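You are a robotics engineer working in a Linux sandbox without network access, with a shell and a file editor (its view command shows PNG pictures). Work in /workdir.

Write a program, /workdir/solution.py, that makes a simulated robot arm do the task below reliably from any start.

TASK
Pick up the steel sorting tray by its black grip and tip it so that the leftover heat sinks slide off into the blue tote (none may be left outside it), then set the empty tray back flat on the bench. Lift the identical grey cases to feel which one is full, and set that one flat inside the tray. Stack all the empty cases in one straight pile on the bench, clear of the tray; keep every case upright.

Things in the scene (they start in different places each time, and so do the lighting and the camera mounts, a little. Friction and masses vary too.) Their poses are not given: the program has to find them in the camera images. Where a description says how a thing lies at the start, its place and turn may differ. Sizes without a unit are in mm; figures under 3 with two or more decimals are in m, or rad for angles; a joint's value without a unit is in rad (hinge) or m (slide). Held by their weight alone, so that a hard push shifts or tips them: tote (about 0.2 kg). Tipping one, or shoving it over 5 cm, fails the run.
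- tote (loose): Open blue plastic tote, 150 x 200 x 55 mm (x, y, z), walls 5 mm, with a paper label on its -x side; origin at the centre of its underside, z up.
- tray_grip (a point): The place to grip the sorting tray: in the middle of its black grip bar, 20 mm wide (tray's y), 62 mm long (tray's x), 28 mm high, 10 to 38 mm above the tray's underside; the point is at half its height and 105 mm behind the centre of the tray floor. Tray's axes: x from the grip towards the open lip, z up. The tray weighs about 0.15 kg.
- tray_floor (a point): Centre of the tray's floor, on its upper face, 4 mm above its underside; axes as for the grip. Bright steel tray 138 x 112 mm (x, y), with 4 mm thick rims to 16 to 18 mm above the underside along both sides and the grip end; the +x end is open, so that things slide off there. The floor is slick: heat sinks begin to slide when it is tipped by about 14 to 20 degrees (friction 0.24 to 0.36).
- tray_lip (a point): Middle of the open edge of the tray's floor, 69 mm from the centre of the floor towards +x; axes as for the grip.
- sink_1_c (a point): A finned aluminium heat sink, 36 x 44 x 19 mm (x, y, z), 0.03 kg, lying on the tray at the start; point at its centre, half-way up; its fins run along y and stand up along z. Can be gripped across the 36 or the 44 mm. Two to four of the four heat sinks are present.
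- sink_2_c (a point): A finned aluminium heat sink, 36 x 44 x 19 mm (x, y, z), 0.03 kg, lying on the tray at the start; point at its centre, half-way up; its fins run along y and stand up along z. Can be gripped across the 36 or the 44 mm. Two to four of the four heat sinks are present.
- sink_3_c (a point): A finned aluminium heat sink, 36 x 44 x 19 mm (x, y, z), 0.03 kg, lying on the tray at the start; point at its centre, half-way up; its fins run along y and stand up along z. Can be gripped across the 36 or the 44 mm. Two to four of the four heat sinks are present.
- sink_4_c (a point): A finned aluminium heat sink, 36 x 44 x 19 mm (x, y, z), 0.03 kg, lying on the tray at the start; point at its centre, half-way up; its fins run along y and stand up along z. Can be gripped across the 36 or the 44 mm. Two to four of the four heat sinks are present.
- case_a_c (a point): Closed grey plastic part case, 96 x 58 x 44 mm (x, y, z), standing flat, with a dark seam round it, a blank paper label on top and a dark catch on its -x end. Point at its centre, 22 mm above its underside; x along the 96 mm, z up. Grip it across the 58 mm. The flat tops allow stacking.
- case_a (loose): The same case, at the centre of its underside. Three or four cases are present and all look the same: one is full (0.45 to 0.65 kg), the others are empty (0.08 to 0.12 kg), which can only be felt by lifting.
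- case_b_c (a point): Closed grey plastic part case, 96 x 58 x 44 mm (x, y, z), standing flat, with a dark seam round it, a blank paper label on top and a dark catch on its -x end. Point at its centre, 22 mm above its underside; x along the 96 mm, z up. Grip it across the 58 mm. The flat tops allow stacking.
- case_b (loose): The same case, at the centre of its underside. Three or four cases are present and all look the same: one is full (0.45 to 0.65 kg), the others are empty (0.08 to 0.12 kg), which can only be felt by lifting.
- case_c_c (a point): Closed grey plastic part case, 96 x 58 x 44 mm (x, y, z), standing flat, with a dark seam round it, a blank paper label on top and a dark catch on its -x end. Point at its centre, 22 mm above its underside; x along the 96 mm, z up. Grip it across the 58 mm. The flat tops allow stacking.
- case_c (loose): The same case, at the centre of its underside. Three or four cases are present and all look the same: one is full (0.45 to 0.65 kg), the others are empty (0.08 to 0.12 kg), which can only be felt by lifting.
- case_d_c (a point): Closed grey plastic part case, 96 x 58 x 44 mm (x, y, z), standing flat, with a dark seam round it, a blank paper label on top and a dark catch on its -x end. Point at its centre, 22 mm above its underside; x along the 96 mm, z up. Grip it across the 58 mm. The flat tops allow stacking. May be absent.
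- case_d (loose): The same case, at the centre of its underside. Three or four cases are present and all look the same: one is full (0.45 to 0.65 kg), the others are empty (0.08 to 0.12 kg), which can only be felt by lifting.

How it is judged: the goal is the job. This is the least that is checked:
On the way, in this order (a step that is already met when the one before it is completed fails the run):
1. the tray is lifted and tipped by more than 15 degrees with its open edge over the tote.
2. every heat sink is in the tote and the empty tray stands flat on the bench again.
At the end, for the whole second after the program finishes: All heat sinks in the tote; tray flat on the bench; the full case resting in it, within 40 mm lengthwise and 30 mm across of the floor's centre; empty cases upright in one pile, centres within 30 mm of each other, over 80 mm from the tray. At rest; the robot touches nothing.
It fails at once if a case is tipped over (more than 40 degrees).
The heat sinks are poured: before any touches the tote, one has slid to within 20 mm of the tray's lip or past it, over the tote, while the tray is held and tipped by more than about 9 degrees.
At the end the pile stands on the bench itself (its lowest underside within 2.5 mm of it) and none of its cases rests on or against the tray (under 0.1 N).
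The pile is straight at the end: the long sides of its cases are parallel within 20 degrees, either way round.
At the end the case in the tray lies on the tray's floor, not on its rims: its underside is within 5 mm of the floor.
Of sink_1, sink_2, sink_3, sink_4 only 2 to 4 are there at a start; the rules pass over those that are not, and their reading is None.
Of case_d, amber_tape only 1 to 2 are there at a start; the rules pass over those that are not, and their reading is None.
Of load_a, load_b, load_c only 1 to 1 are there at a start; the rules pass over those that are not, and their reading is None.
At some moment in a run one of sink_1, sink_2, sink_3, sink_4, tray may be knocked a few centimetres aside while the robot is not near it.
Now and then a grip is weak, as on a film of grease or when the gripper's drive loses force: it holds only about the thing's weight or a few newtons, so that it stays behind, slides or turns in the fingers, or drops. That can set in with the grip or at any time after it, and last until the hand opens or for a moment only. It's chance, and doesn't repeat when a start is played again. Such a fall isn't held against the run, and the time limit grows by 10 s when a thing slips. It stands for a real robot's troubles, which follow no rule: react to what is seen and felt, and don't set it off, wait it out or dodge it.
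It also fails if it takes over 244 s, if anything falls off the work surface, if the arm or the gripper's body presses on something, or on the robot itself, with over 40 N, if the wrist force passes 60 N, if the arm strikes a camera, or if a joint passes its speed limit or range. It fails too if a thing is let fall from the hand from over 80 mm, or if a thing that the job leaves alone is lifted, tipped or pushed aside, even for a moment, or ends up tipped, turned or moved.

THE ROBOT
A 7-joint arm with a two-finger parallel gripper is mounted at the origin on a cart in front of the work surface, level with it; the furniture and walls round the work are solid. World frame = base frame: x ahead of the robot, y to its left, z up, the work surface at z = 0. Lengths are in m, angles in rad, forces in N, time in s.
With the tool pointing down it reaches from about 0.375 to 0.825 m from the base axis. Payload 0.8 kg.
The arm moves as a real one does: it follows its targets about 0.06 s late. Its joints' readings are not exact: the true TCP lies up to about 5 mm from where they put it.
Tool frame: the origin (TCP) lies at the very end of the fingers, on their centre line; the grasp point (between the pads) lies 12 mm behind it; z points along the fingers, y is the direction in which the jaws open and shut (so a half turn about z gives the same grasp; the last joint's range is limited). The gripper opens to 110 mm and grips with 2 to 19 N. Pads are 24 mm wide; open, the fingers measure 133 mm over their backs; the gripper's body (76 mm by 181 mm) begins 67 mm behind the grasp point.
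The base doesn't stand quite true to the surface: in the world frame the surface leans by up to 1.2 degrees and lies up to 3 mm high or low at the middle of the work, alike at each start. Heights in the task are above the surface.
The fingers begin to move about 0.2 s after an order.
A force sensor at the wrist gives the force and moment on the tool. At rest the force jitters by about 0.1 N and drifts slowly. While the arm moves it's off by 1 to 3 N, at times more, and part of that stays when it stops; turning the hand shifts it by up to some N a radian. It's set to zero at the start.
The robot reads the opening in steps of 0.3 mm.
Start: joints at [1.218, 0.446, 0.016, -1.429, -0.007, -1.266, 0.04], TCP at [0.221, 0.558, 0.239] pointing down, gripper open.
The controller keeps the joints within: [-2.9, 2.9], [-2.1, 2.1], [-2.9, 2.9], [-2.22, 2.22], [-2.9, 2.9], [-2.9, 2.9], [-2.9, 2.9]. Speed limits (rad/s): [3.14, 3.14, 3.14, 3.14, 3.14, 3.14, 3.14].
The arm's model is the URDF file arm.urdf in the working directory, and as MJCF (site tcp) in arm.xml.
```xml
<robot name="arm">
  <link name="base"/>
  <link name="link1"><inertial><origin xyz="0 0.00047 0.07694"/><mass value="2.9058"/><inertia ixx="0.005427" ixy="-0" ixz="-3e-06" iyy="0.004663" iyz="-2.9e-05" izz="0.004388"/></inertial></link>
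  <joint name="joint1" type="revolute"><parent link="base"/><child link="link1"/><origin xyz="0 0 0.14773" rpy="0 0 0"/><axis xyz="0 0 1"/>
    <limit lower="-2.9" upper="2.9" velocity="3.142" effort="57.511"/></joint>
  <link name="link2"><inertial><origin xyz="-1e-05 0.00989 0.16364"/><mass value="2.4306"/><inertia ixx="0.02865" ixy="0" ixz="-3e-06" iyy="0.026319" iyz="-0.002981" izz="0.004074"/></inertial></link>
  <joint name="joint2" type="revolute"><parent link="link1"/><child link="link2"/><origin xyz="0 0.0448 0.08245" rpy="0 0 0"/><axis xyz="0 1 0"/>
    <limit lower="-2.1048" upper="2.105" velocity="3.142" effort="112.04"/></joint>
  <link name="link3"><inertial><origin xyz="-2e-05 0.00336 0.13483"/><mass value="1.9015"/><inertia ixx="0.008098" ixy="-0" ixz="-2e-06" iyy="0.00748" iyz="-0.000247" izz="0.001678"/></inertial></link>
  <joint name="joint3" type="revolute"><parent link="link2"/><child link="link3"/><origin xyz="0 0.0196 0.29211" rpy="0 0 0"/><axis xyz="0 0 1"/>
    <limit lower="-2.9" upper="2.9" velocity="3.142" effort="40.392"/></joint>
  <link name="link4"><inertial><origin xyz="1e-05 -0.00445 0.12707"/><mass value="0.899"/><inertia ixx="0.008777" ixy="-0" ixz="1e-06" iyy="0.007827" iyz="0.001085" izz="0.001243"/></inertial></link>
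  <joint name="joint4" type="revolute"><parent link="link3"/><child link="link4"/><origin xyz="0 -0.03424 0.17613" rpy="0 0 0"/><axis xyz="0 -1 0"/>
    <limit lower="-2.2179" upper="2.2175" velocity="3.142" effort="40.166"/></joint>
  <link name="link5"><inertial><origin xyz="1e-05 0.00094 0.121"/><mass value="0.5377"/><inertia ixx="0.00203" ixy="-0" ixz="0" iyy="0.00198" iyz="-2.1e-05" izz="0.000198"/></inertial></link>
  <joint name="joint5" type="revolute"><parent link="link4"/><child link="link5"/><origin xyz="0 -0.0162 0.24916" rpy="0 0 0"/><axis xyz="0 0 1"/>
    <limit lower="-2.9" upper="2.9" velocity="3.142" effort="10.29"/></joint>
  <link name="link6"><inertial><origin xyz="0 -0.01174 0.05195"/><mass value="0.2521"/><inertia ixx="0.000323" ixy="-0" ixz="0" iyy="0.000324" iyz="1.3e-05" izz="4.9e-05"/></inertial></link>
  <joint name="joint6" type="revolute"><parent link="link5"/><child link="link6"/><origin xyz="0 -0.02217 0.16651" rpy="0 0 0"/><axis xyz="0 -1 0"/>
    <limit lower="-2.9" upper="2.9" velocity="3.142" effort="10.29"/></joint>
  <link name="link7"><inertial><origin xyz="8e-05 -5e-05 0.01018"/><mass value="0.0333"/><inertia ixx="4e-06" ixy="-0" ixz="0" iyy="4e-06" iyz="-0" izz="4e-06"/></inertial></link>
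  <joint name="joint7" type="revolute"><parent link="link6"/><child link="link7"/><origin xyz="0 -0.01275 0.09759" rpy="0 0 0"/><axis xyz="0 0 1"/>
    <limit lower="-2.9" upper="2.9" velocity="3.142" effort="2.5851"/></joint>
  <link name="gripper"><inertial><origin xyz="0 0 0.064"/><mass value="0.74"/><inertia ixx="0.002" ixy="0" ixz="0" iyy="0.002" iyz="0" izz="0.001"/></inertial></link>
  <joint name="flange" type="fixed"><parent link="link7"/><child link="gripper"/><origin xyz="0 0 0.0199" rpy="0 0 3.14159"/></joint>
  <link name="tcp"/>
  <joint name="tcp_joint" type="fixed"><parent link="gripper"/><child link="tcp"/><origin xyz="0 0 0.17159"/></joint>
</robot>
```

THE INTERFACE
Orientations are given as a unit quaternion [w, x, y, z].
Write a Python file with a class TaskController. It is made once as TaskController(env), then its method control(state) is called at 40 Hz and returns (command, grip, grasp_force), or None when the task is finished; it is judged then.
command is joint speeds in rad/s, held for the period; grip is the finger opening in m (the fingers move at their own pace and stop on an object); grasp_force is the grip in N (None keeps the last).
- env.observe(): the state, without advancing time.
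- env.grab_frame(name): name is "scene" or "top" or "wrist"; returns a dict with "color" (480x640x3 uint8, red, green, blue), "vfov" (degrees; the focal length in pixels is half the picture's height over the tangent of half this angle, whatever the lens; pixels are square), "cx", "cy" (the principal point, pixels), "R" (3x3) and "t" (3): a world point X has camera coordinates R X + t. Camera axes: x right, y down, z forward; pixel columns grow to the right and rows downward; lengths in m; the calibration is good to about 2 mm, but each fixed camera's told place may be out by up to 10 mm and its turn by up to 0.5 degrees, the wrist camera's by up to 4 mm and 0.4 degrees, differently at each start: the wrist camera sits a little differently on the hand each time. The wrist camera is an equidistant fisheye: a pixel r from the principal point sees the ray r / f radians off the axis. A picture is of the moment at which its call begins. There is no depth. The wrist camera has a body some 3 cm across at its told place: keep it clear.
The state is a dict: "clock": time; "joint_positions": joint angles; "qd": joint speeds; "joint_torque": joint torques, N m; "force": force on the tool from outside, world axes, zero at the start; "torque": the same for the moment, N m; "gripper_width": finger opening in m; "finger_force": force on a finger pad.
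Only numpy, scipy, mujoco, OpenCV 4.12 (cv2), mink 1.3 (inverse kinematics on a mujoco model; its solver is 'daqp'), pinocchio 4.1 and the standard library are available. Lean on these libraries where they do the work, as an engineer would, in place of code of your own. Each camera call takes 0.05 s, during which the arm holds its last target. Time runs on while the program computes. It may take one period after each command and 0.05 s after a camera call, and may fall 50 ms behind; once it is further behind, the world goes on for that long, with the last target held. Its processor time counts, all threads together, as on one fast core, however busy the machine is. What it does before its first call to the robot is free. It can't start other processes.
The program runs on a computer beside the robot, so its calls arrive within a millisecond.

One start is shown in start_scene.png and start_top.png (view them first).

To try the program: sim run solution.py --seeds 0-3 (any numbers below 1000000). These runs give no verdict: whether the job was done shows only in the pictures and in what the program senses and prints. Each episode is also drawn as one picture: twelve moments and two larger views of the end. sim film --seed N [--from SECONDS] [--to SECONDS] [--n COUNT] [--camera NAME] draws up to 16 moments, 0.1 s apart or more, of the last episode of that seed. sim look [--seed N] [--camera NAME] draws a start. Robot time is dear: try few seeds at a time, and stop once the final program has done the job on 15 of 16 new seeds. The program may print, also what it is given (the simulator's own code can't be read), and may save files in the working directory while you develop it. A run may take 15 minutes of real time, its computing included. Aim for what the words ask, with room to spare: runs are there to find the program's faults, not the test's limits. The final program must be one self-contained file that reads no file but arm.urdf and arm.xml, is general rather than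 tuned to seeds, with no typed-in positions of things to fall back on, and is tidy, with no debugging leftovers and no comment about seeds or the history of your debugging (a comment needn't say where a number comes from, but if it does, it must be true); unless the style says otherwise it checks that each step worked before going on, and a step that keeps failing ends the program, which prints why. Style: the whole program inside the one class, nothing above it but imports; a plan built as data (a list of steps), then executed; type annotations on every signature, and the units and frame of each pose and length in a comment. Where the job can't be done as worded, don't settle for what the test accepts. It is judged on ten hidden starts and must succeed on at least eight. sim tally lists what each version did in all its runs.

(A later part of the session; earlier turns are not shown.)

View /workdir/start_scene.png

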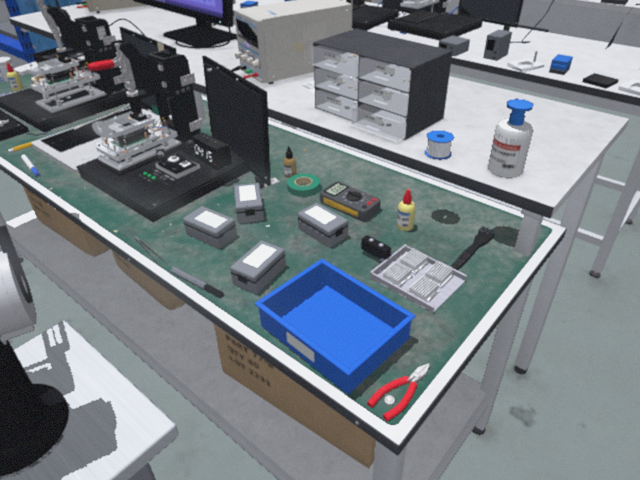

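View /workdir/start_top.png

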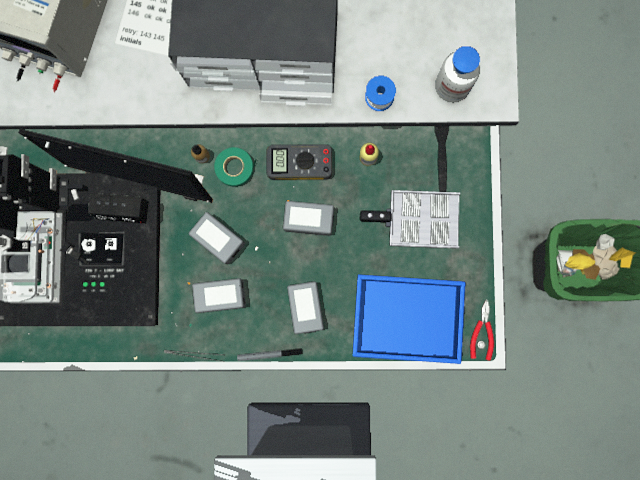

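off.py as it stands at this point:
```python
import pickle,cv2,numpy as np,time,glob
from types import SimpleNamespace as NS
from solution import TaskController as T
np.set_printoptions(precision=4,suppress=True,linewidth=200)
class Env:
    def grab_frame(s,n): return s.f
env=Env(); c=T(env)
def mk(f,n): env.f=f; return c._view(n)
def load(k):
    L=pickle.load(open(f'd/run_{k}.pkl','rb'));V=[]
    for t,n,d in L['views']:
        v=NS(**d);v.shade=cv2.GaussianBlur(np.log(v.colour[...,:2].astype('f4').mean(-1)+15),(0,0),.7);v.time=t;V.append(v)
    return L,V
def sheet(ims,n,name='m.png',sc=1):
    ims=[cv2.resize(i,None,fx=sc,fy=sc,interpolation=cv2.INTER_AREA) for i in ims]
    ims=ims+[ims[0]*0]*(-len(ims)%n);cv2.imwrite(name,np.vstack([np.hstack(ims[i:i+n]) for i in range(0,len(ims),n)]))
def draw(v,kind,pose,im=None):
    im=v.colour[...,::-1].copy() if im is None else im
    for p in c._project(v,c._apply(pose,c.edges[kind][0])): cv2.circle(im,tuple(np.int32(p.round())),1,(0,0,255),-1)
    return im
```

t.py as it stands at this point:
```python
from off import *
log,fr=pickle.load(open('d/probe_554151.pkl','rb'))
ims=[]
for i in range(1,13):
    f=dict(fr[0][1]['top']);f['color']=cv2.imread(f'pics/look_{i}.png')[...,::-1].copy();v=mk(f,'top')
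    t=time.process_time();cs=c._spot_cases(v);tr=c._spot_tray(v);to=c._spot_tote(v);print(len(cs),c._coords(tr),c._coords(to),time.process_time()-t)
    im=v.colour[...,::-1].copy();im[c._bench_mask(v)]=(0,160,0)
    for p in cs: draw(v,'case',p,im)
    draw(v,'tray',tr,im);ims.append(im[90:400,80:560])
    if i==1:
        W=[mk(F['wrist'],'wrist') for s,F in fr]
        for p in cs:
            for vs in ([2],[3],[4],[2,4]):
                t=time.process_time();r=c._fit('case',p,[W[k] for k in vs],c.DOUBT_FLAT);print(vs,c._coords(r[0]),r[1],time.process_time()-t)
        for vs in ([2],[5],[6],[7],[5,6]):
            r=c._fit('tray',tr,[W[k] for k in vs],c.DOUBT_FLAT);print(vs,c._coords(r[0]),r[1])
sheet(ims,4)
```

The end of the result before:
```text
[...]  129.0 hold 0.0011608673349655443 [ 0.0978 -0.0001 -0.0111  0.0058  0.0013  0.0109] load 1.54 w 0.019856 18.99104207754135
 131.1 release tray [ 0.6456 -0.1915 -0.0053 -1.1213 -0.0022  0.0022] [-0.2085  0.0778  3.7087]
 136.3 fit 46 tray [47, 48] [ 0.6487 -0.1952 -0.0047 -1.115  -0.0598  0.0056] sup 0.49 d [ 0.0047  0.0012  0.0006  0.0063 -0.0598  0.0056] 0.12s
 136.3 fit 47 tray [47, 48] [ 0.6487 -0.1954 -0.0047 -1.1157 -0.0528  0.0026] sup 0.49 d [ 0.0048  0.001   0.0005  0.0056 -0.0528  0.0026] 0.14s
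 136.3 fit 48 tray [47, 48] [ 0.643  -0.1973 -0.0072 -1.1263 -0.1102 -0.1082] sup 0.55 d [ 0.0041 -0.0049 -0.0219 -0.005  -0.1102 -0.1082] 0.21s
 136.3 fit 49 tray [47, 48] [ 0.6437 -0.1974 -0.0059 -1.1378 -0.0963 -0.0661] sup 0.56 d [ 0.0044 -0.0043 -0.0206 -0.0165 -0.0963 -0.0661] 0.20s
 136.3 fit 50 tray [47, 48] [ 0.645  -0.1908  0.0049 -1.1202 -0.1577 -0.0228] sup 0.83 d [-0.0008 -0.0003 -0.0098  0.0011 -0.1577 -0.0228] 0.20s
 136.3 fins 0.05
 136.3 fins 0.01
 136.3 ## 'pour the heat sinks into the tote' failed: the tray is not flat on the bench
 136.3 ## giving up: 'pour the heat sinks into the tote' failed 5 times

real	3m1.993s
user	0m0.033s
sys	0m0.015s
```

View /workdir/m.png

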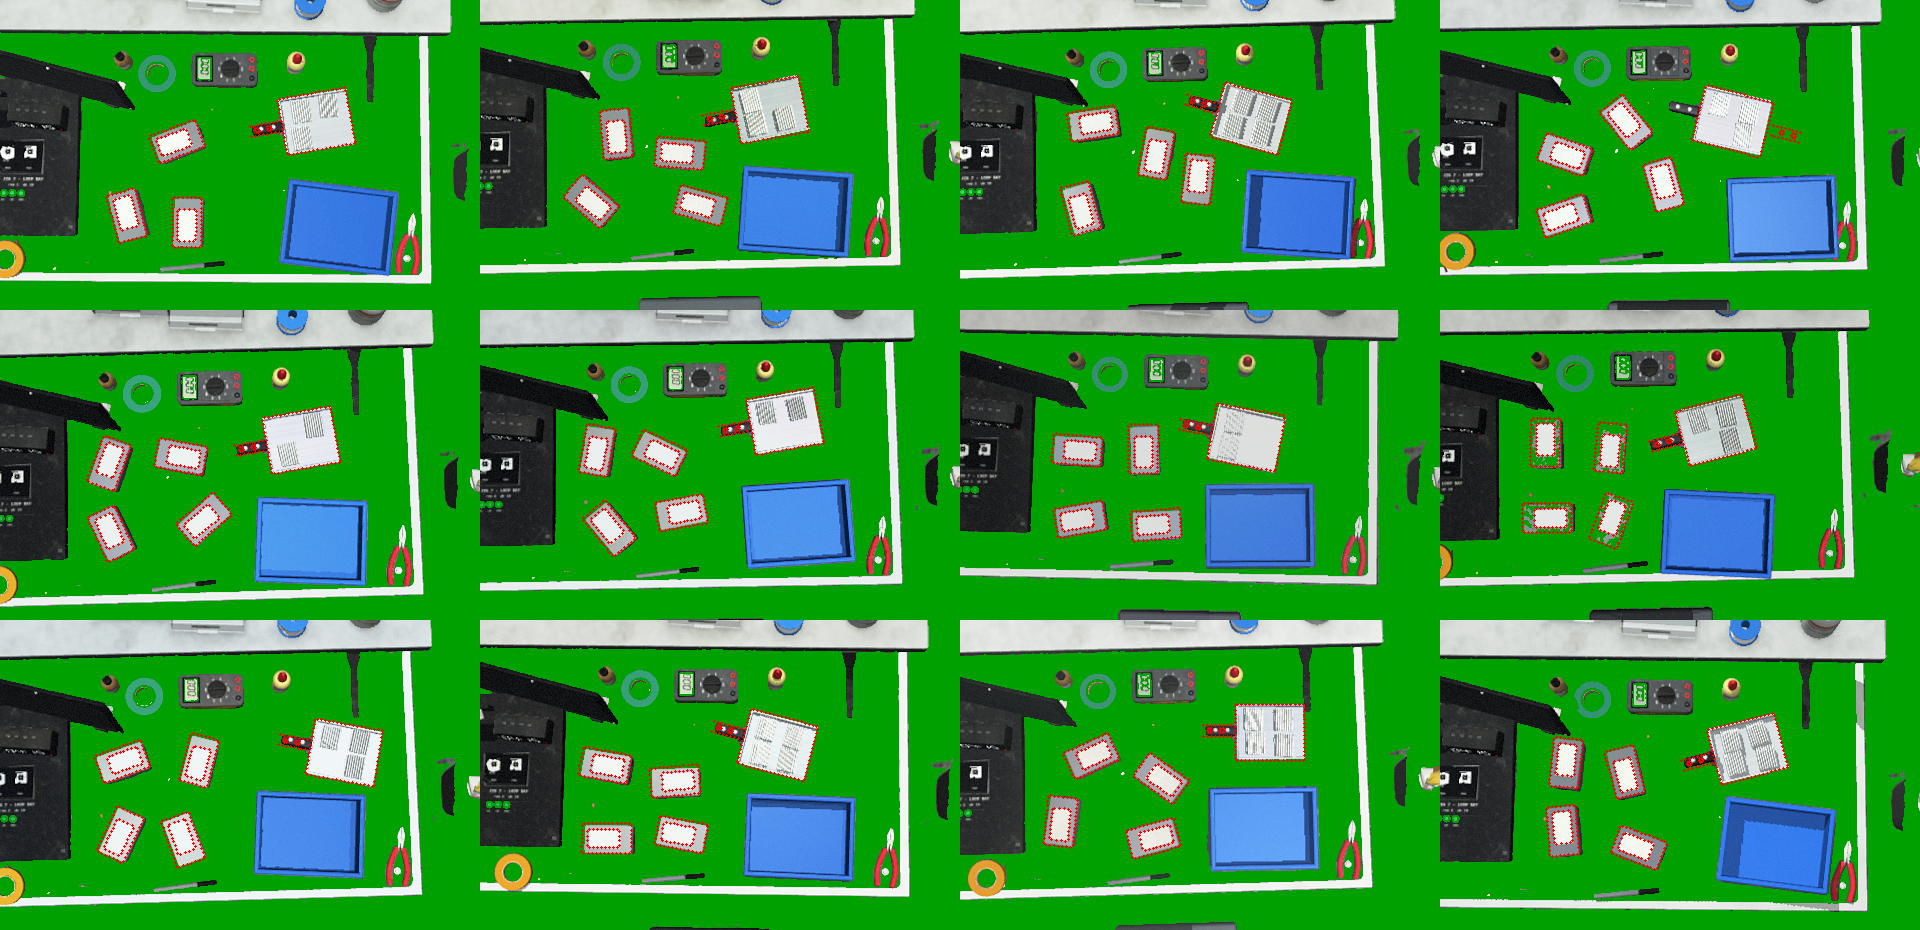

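```bash
cd /workdir; sim film --seed 0 --from 35.5 --to 39 --n 12; cat > t.py <<'E'
from off import *
L,V=load(554151)
for s,q in L['st']:
    t=s['clock']
    if (17.5<t<37.5 or 74<t<79) and round(t*40)%12==0:
        c.state=s;H=c._hand();print(round(t,2),c._coords(H),(H[:3,:3].T@s['force']).round(2),(H[:3,:3].T@s['torque']).round(3),round(s['gripper_width'],4))
f=L['fits'][16]
sheet([V[i].colour[...,::-1] for i in (8,9,10,12,13)]+[draw(V[17],'tray',f[5][0])],3)
E
python t.py
```

View /workdir/m.png

```text
picture: /workdir/pics/part_0_0.png
17.69 [ 0.6208 -0.0942  0.0435 -1.3995 -0.0015  0.0041] [ 0.76 -0.52 -0.06] [-0.022 -0.049 -0.01 ] 0.0479
17.99 [ 0.6199 -0.0942  0.0288 -1.3997 -0.0008  0.0018] [ 0.8  -0.24  0.14] [-0.01  -0.051 -0.011] 0.0479
18.29 [ 0.6198 -0.0942  0.0152 -1.3995 -0.0007  0.0015] [1.34 0.25 0.06] [-0.006 -0.061 -0.012] 0.0479
18.59 [ 0.6194 -0.0941  0.0049 -1.3996 -0.0002  0.0002] [ 1.04 -0.22  0.47] [-0.005 -0.059 -0.011] 0.0479
18.89 [ 0.6194 -0.0942  0.0049 -1.3996 -0.0003  0.0003] [ 1.01 -0.08  0.15] [-0.012 -0.05  -0.005] 0.0479
19.19 [ 0.6194 -0.0941  0.0049 -1.3996 -0.0003  0.0003] [ 1.06 -0.17  0.02] [-0.017 -0.049 -0.007] 0.0449
19.49 [ 0.6194 -0.0942  0.0049 -1.3996 -0.0005  0.0003] [1.17 0.11 1.19] [-0.192 -0.05  -0.001] 0.0201
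19.79 [ 0.6175 -0.0939  0.0107 -1.3997  0.0009 -0.0039] [ 0.96 -0.44 -2.57] [-0.029  0.073 -0.016] 0.0201
20.09 [ 0.6186 -0.0941  0.0232 -1.3997 -0.0003 -0.0001] [ 1.01  0.17 -2.23] [-0.008  0.068 -0.007] 0.0201
20.39 [ 0.6196 -0.0942  0.0238 -1.3997 -0.0008  0.0014] [ 1.22 -0.2  -2.31] [-0.034  0.066 -0.013] 0.0201
20.71 [ 0.6194 -0.0941  0.0242 -1.3997 -0.0002 -0.    ] [ 1.02  0.07 -3.52] [-0.024  0.082 -0.013] 0.0201
21.01 [ 0.6193 -0.0941  0.0621 -1.3997 -0.0002 -0.0004] [ 0.75 -0.66 -3.29] [-0.023  0.072 -0.006] 0.0201
21.31 [ 0.6198 -0.0943  0.1374 -1.3999 -0.001   0.0028] [ 0.98 -0.67 -2.84] [-0.039  0.062 -0.012] 0.0201
21.61 [ 0.6202 -0.0941  0.2083 -1.3991 -0.0011  0.0054] [ 0.64 -0.24 -2.1 ] [-0.036  0.058 -0.019] 0.0201
21.91 [ 0.6204 -0.0943  0.2394 -1.3994 -0.0015  0.005 ] [ 1.26 -0.21 -1.41] [-0.04   0.053 -0.013] 0.0201
22.21 [ 0.6029 -0.091   0.2407 -1.4357 -0.0068  0.0077] [ 1.32  0.48 -2.93] [ 0.013  0.054 -0.013] 0.0201
22.51 [ 0.5359 -0.0799  0.2413 -1.5546 -0.0281  0.0059] [ 0.85 -0.42 -1.86] [-0.035  0.092 -0.013] 0.0201
22.81 [ 0.4715 -0.0713  0.2417 -1.6709 -0.049   0.0042] [ 0.83 -0.87 -2.65] [-0.08   0.127 -0.02 ] 0.0201
23.11 [ 0.4509 -0.0658  0.2397 -1.7017 -0.056   0.0019] [ 1.04 -0.21 -2.41] [-0.031  0.119 -0.016] 0.0201
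23.41 [ 0.4515 -0.0659  0.2074 -1.7019 -0.056   0.0053] [ 1.13 -0.05 -1.63] [-0.029  0.107 -0.013] 0.0201
23.71 [ 0.451  -0.0659  0.134  -1.7018 -0.0562  0.0023] [ 1.51 -0.77 -2.41] [-0.023  0.116 -0.02 ] 0.0201
24.01 [ 0.4506 -0.0658  0.0855 -1.7014 -0.0562 -0.0004] [ 1.04 -0.3  -2.78] [-0.019  0.121 -0.011] 0.0201
24.31 [ 0.4506 -0.066   0.079  -1.7017 -0.0562 -0.0008] [ 1.24  0.05 -2.3 ] [-0.013  0.111 -0.01 ] 0.0201
24.61 [ 0.4457 -0.0675  0.0786 -1.7019  0.0052 -0.0125] [ 0.92  0.08 -2.37] [-0.052  0.067 -0.008] 0.0201
24.91 [ 0.4443 -0.0718  0.0874 -1.706   0.1547 -0.015 ] [ 1.19 -0.39 -2.43] [-0.017 -0.081 -0.01 ] 0.0201
25.21 [ 0.4469 -0.0711  0.095  -1.701   0.2244 -0.0103] [ 1.66  0.06 -1.98] [-0.027 -0.142 -0.015] 0.0201
25.51 [ 0.4491 -0.0731  0.1051 -1.7013  0.284  -0.0058] [ 2.01  0.11 -1.73] [-0.015 -0.196 -0.011] 0.0201
25.81 [ 0.4495 -0.075   0.1147 -1.7022  0.343  -0.003 ] [ 1.75 -0.17 -1.22] [-0.014 -0.299 -0.005] 0.0199
26.11 [ 0.4495 -0.0763  0.1241 -1.7018  0.4021 -0.001 ] [ 1.86  0.34 -0.8 ] [-0.01  -0.348 -0.008] 0.0199
26.41 [ 0.4488 -0.0774  0.131  -1.704   0.4627 -0.005 ] [ 2.07  0.01 -1.11] [-0.015 -0.398 -0.009] 0.0199
26.71 [ 0.4485 -0.0787  0.139  -1.7055  0.5224 -0.0063] [ 1.93 -0.12 -1.31] [-0.012 -0.436 -0.009] 0.0199
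27.01 [ 0.4487 -0.0792  0.1431 -1.7055  0.5525 -0.0062] [ 1.97 -0.02 -0.94] [-0.014 -0.457 -0.011] 0.0199
27.31 [ 0.4489 -0.0787  0.1431 -1.7042  0.5529 -0.0062] [ 2.01  0.05 -1.21] [-0.007 -0.466 -0.009] 0.0199
27.61 [ 0.4484 -0.0741  0.1502 -1.7047  0.5737 -0.0126] [ 1.77 -0.01 -1.03] [-0.007 -0.479 -0.009] 0.0199
27.91 [ 0.4499 -0.0693  0.1694 -1.6998  0.6068 -0.0064] [ 2.25  0.47 -0.69] [-0.009 -0.485 -0.009] 0.0199
28.21 [ 0.4505 -0.0682  0.1735 -1.6992  0.6134 -0.005 ] [ 1.83  0.03 -1.12] [-0.008 -0.503 -0.008] 0.0199
28.51 [ 0.4515 -0.0706  0.1722 -1.7068  0.6017 -0.0039] [ 2.7  -0.68 -0.5 ] [-0.05  -0.52  -0.011] 0.0199
28.81 [ 0.4547 -0.0607  0.1483 -1.7074  0.4181  0.0011] [ 1.88 -0.12 -0.84] [-0.024 -0.352 -0.014] 0.0199
29.11 [ 0.457  -0.0462  0.119  -1.7075  0.1944  0.0062] [ 1.09  0.02 -0.81] [-0.025 -0.185 -0.022] 0.0199
29.41 [ 0.4584 -0.0329  0.0936 -1.7056  0.0134  0.0077] [ 1.31 -0.17 -1.3 ] [-0.018 -0.003 -0.013] 0.0199
29.71 [ 0.4564 -0.0327  0.0892 -1.7053 -0.0051  0.0031] [ 1.1  0.2 -1.8] [-0.014 -0.009 -0.015] 0.0199
30.31 [ 0.4526 -0.0329  0.0883 -1.7043 -0.0089 -0.0077] [ 1.26  0.55 -2.13] [ 0.018 -0.029 -0.013] 0.0199
30.61 [ 0.45   -0.0324  0.1334 -1.7039 -0.0085 -0.0125] [ 1.58 -0.07 -2.27] [-0.004 -0.014 -0.01 ] 0.0199
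30.91 [ 0.4524 -0.0329  0.2067 -1.7052 -0.0073 -0.0057] [ 1.56 -0.02 -0.96] [-0.008 -0.018 -0.009] 0.0199
31.21 [ 0.4544 -0.0329  0.2454 -1.7055 -0.0063 -0.0013] [ 1.15 -0.06 -0.96] [-0.013 -0.012 -0.008] 0.0199
31.51 [ 0.4701 -0.0395  0.2508 -1.644  -0.0078  0.0047] [ 0.61 -1.27 -0.86] [-0.075  0.02  -0.01 ] 0.0199
31.81 [ 0.5296 -0.066   0.2506 -1.4089 -0.0176  0.    ] [ 0.97  0.11 -1.24] [-0.018  0.008 -0.013] 0.0199
32.11 [ 0.5828 -0.0892  0.2503 -1.202  -0.0255 -0.0032] [ 1.16 -0.07 -1.51] [ 0.002 -0.026 -0.005] 0.0199
32.41 [ 0.5955 -0.0957  0.2493 -1.1546 -0.0285 -0.0027] [ 0.44 -0.41 -1.26] [-0.047  0.025 -0.009] 0.0199
32.71 [ 0.5975 -0.0951  0.2077 -1.1535 -0.0304  0.0007] [ 1.14 -0.12 -0.55] [-0.024  0.024 -0.01 ] 0.0199
33.01 [ 0.5973 -0.0949  0.1322 -1.1509 -0.0291 -0.0013] [ 1.09 -0.8  -1.62] [-0.018  0.019 -0.014] 0.0199
33.31 [ 0.5969 -0.0944  0.0615 -1.1514 -0.0267 -0.0026] [ 0.52  0.15 -2.08] [-0.022  0.022 -0.011] 0.0199
33.61 [ 0.5957 -0.0944  0.0301 -1.153  -0.026  -0.0048] [ 1.11 -0.01 -1.92] [-0.022  0.013 -0.012] 0.0199
34.19 [ 0.5957 -0.0952  0.0256 -1.1516 -0.0278 -0.0069] [ 1.19 -0.5  -1.7 ] [-0.017  0.019 -0.016] 0.0199
34.49 [ 0.5944 -0.1004  0.0147 -1.1525 -0.0265 -0.0157] [ 0.93 -0.23 -1.19] [-0.028  0.021 -0.01 ] 0.0199
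34.79 [ 0.5968 -0.1015  0.016  -1.1535 -0.0288 -0.012 ] [ 0.72 -0.11 -1.3 ] [-0.009  0.02  -0.011] 0.0199
35.09 [ 0.5979 -0.1018  0.0154 -1.1536 -0.0305 -0.0089] [ 1.26  0.01 -1.54] [-0.01   0.021 -0.013] 0.0199
35.39 [ 0.5985 -0.1019  0.0115 -1.1532 -0.0307 -0.0088] [ 1.09 -0.28 -1.58] [-0.017  0.017 -0.012] 0.0199
35.69 [ 0.5991 -0.102   0.0081 -1.1528 -0.0312 -0.0081] [ 1.04 -0.13 -1.43] [-0.011  0.024 -0.012] 0.0199
35.99 [ 0.5996 -0.1021  0.0059 -1.1534 -0.032  -0.0075] [-0.03 -0.77  4.62] [-0.376  0.03  -0.069] 0.0199
36.29 [ 0.5998 -0.1022  0.0058 -1.1532 -0.0325 -0.0068] [ 1.01 -0.46 -0.07] [-0.027 -0.032 -0.01 ] 0.0286
36.59 [ 0.5998 -0.1022  0.0058 -1.1533 -0.0325 -0.0068] [ 0.9  -0.35  0.24] [-0.016 -0.022 -0.009] 0.034
36.89 [ 0.5952 -0.102   0.0319 -1.1534 -0.0282 -0.0163] [ 0.92 -0.4   0.12] [-0.007 -0.034 -0.012] 0.034
37.19 [ 0.5975 -0.1029  0.0582 -1.1538 -0.0308 -0.0124] [ 1.55 -0.21 -1.07] [-0.008 -0.04  -0.012] 0.034
37.49 [ 0.5973 -0.1048  0.1426 -1.1566 -0.0336 -0.0121] [ 1.79 -1.   -0.42] [-0.015 -0.033 -0.008] 0.0669
74.1 [ 0.6022 -0.1032  0.1984 -1.1284 -0.1629 -0.0111] [1.16 0.23 1.07] [-0.013  0.043 -0.011] 0.0479
74.4 [ 0.6007 -0.1034  0.0969 -1.1282 -0.1596 -0.0173] [ 1.09 -1.31 -0.87] [-0.008  0.047 -0.012] 0.0479
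74.7 [ 0.6001 -0.1035  0.0466 -1.128  -0.1585 -0.0198] [ 0.71 -0.12 -0.43] [-0.02   0.057 -0.007] 0.0479
75.0 [ 0.6006 -0.1036  0.0352 -1.1283 -0.1593 -0.0174] [ 0.96 -0.24 -0.05] [-0.     0.049 -0.014] 0.0479
75.3 [ 0.6003 -0.1033  0.0208 -1.1281 -0.1579 -0.0183] [ 0.94 -0.31  0.05] [-0.01   0.049 -0.011] 0.0479
75.6 [ 0.6003 -0.1029  0.007  -1.128  -0.1566 -0.0178] [ 0.84 -0.26  0.29] [-0.004  0.045 -0.01 ] 0.0479
75.9 [ 0.5996 -0.1039  0.0004 -1.129  -0.1573 -0.0196] [ 0.87 -0.25  0.14] [-0.002  0.045 -0.008] 0.0479
76.2 [ 0.5997 -0.1036  0.0004 -1.1281 -0.1578 -0.0199] [ 0.87 -0.3   0.16] [-0.007  0.039 -0.01 ] 0.0479
76.5 [ 0.5997 -0.1035  0.0005 -1.1279 -0.1579 -0.0199] [ 0.68 -0.44  0.02] [-0.002  0.045 -0.012] 0.0359
76.8 [ 0.5997 -0.1036  0.0005 -1.1281 -0.158  -0.0199] [ 0.79 -0.29  0.3 ] [-0.08   0.032 -0.002] 0.0199
77.1 [ 0.5976 -0.1039  0.0107 -1.1276 -0.1578 -0.0237] [ 0.55 -0.18 -1.32] [ 0.004  0.138 -0.01 ] 0.0199
77.4 [ 0.5991 -0.1041  0.0193 -1.1282 -0.1596 -0.0205] [ 0.79 -0.23 -1.36] [-0.004  0.134 -0.01 ] 0.0199
77.7 [ 0.6    -0.1036  0.0197 -1.1277 -0.1595 -0.0189] [ 0.62 -0.36 -1.68] [-0.007  0.133 -0.009] 0.0199
77.99 [ 0.6002 -0.1037  0.0197 -1.1283 -0.159  -0.0183] [ 0.84 -0.41 -1.65] [-0.006  0.129 -0.009] 0.0199
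78.61 [ 0.5993 -0.1037  0.0208 -1.128  -0.1569 -0.0218] [ 0.68 -0.51 -1.89] [-0.024  0.152 -0.014] 0.0199
78.91 [ 0.5991 -0.1009  0.0272 -1.1277 -0.1184 -0.0176] [ 0.44  0.05 -1.81] [-0.011  0.111 -0.008] 0.0199
```

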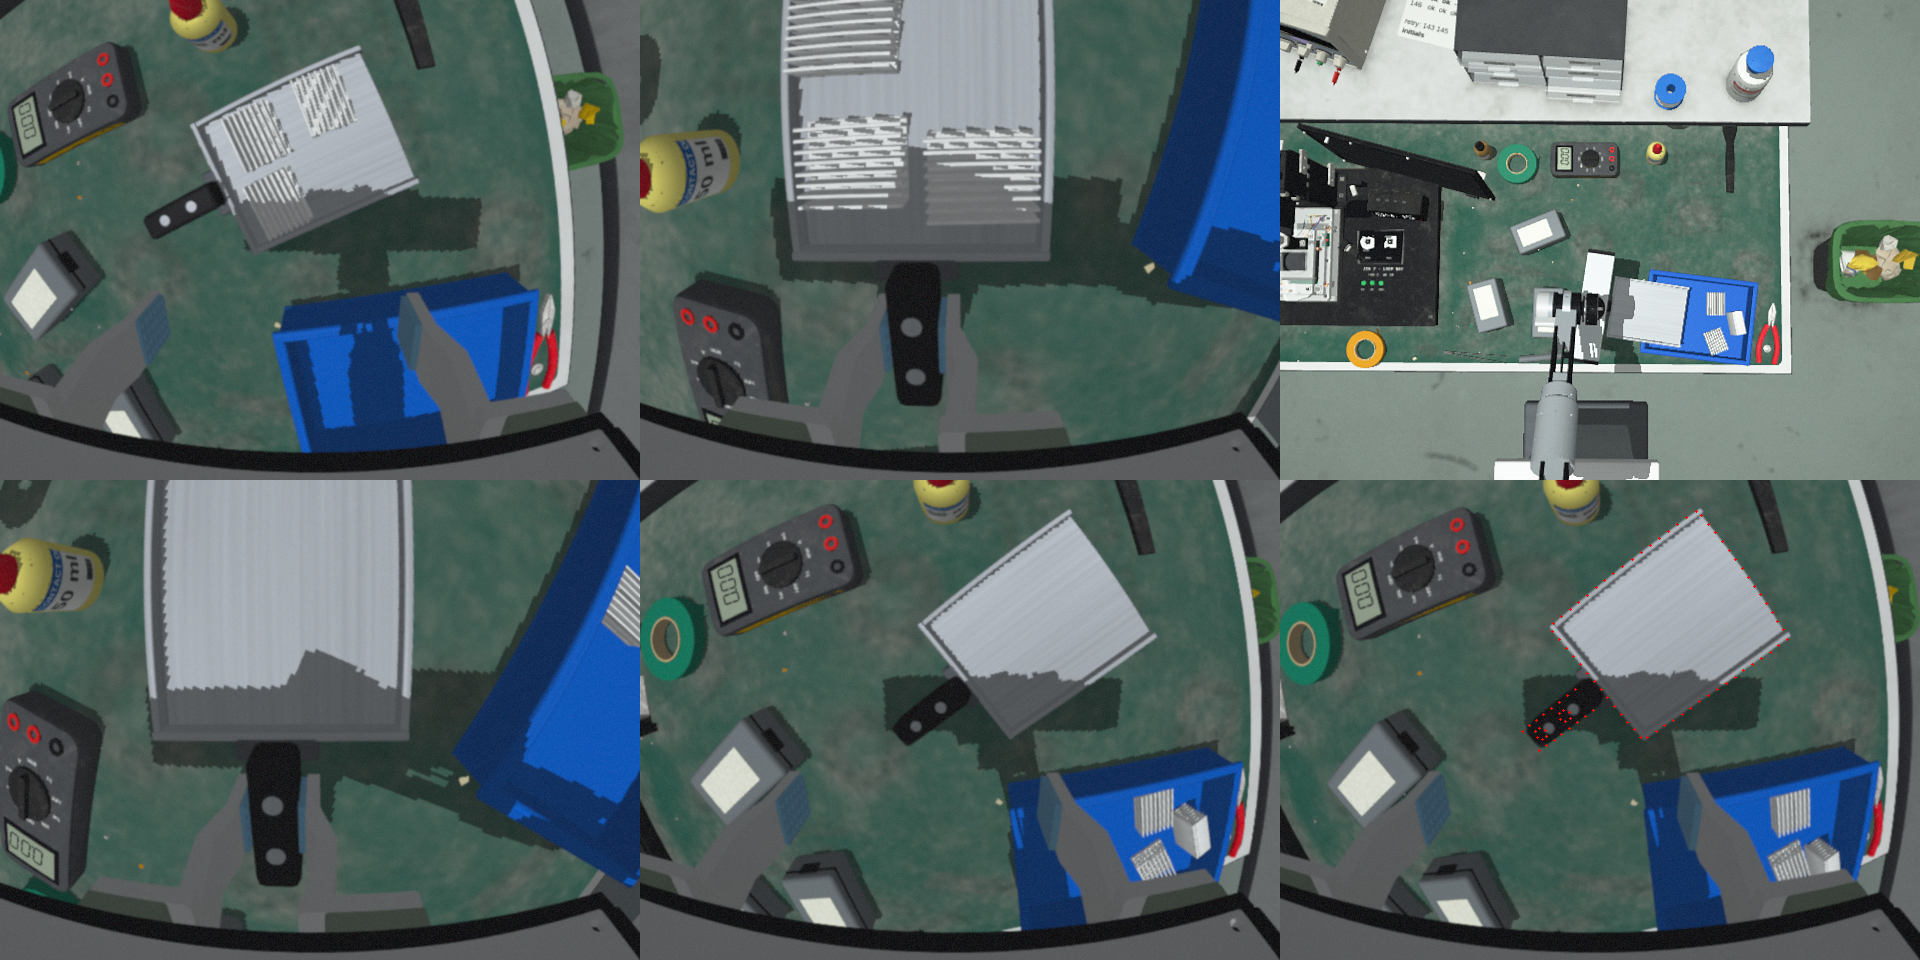

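View /workdir/pics/part_0_0.png

```bash
cd /workdir; cat > t.py <<'E'
from off import *
import sys
L,V=load(sys.argv[1])
D=L['clut'];h=((D<0)*np.arange(1,D.shape[2]+1)).max(2)[::-1,::-1]
hm=cv2.resize(cv2.applyColorMap(np.uint8(h*4),cv2.COLORMAP_TURBO),(640,480),interpolation=0)
ims=[]
for v in V[:4]:
    im=v.colour[...,::-1].copy();im[c._bench_mask(v)]=(0,160,0);ims.append(im)
sheet(ims+[hm],3)
E
python t.py 554151
```

View /workdir/m.png

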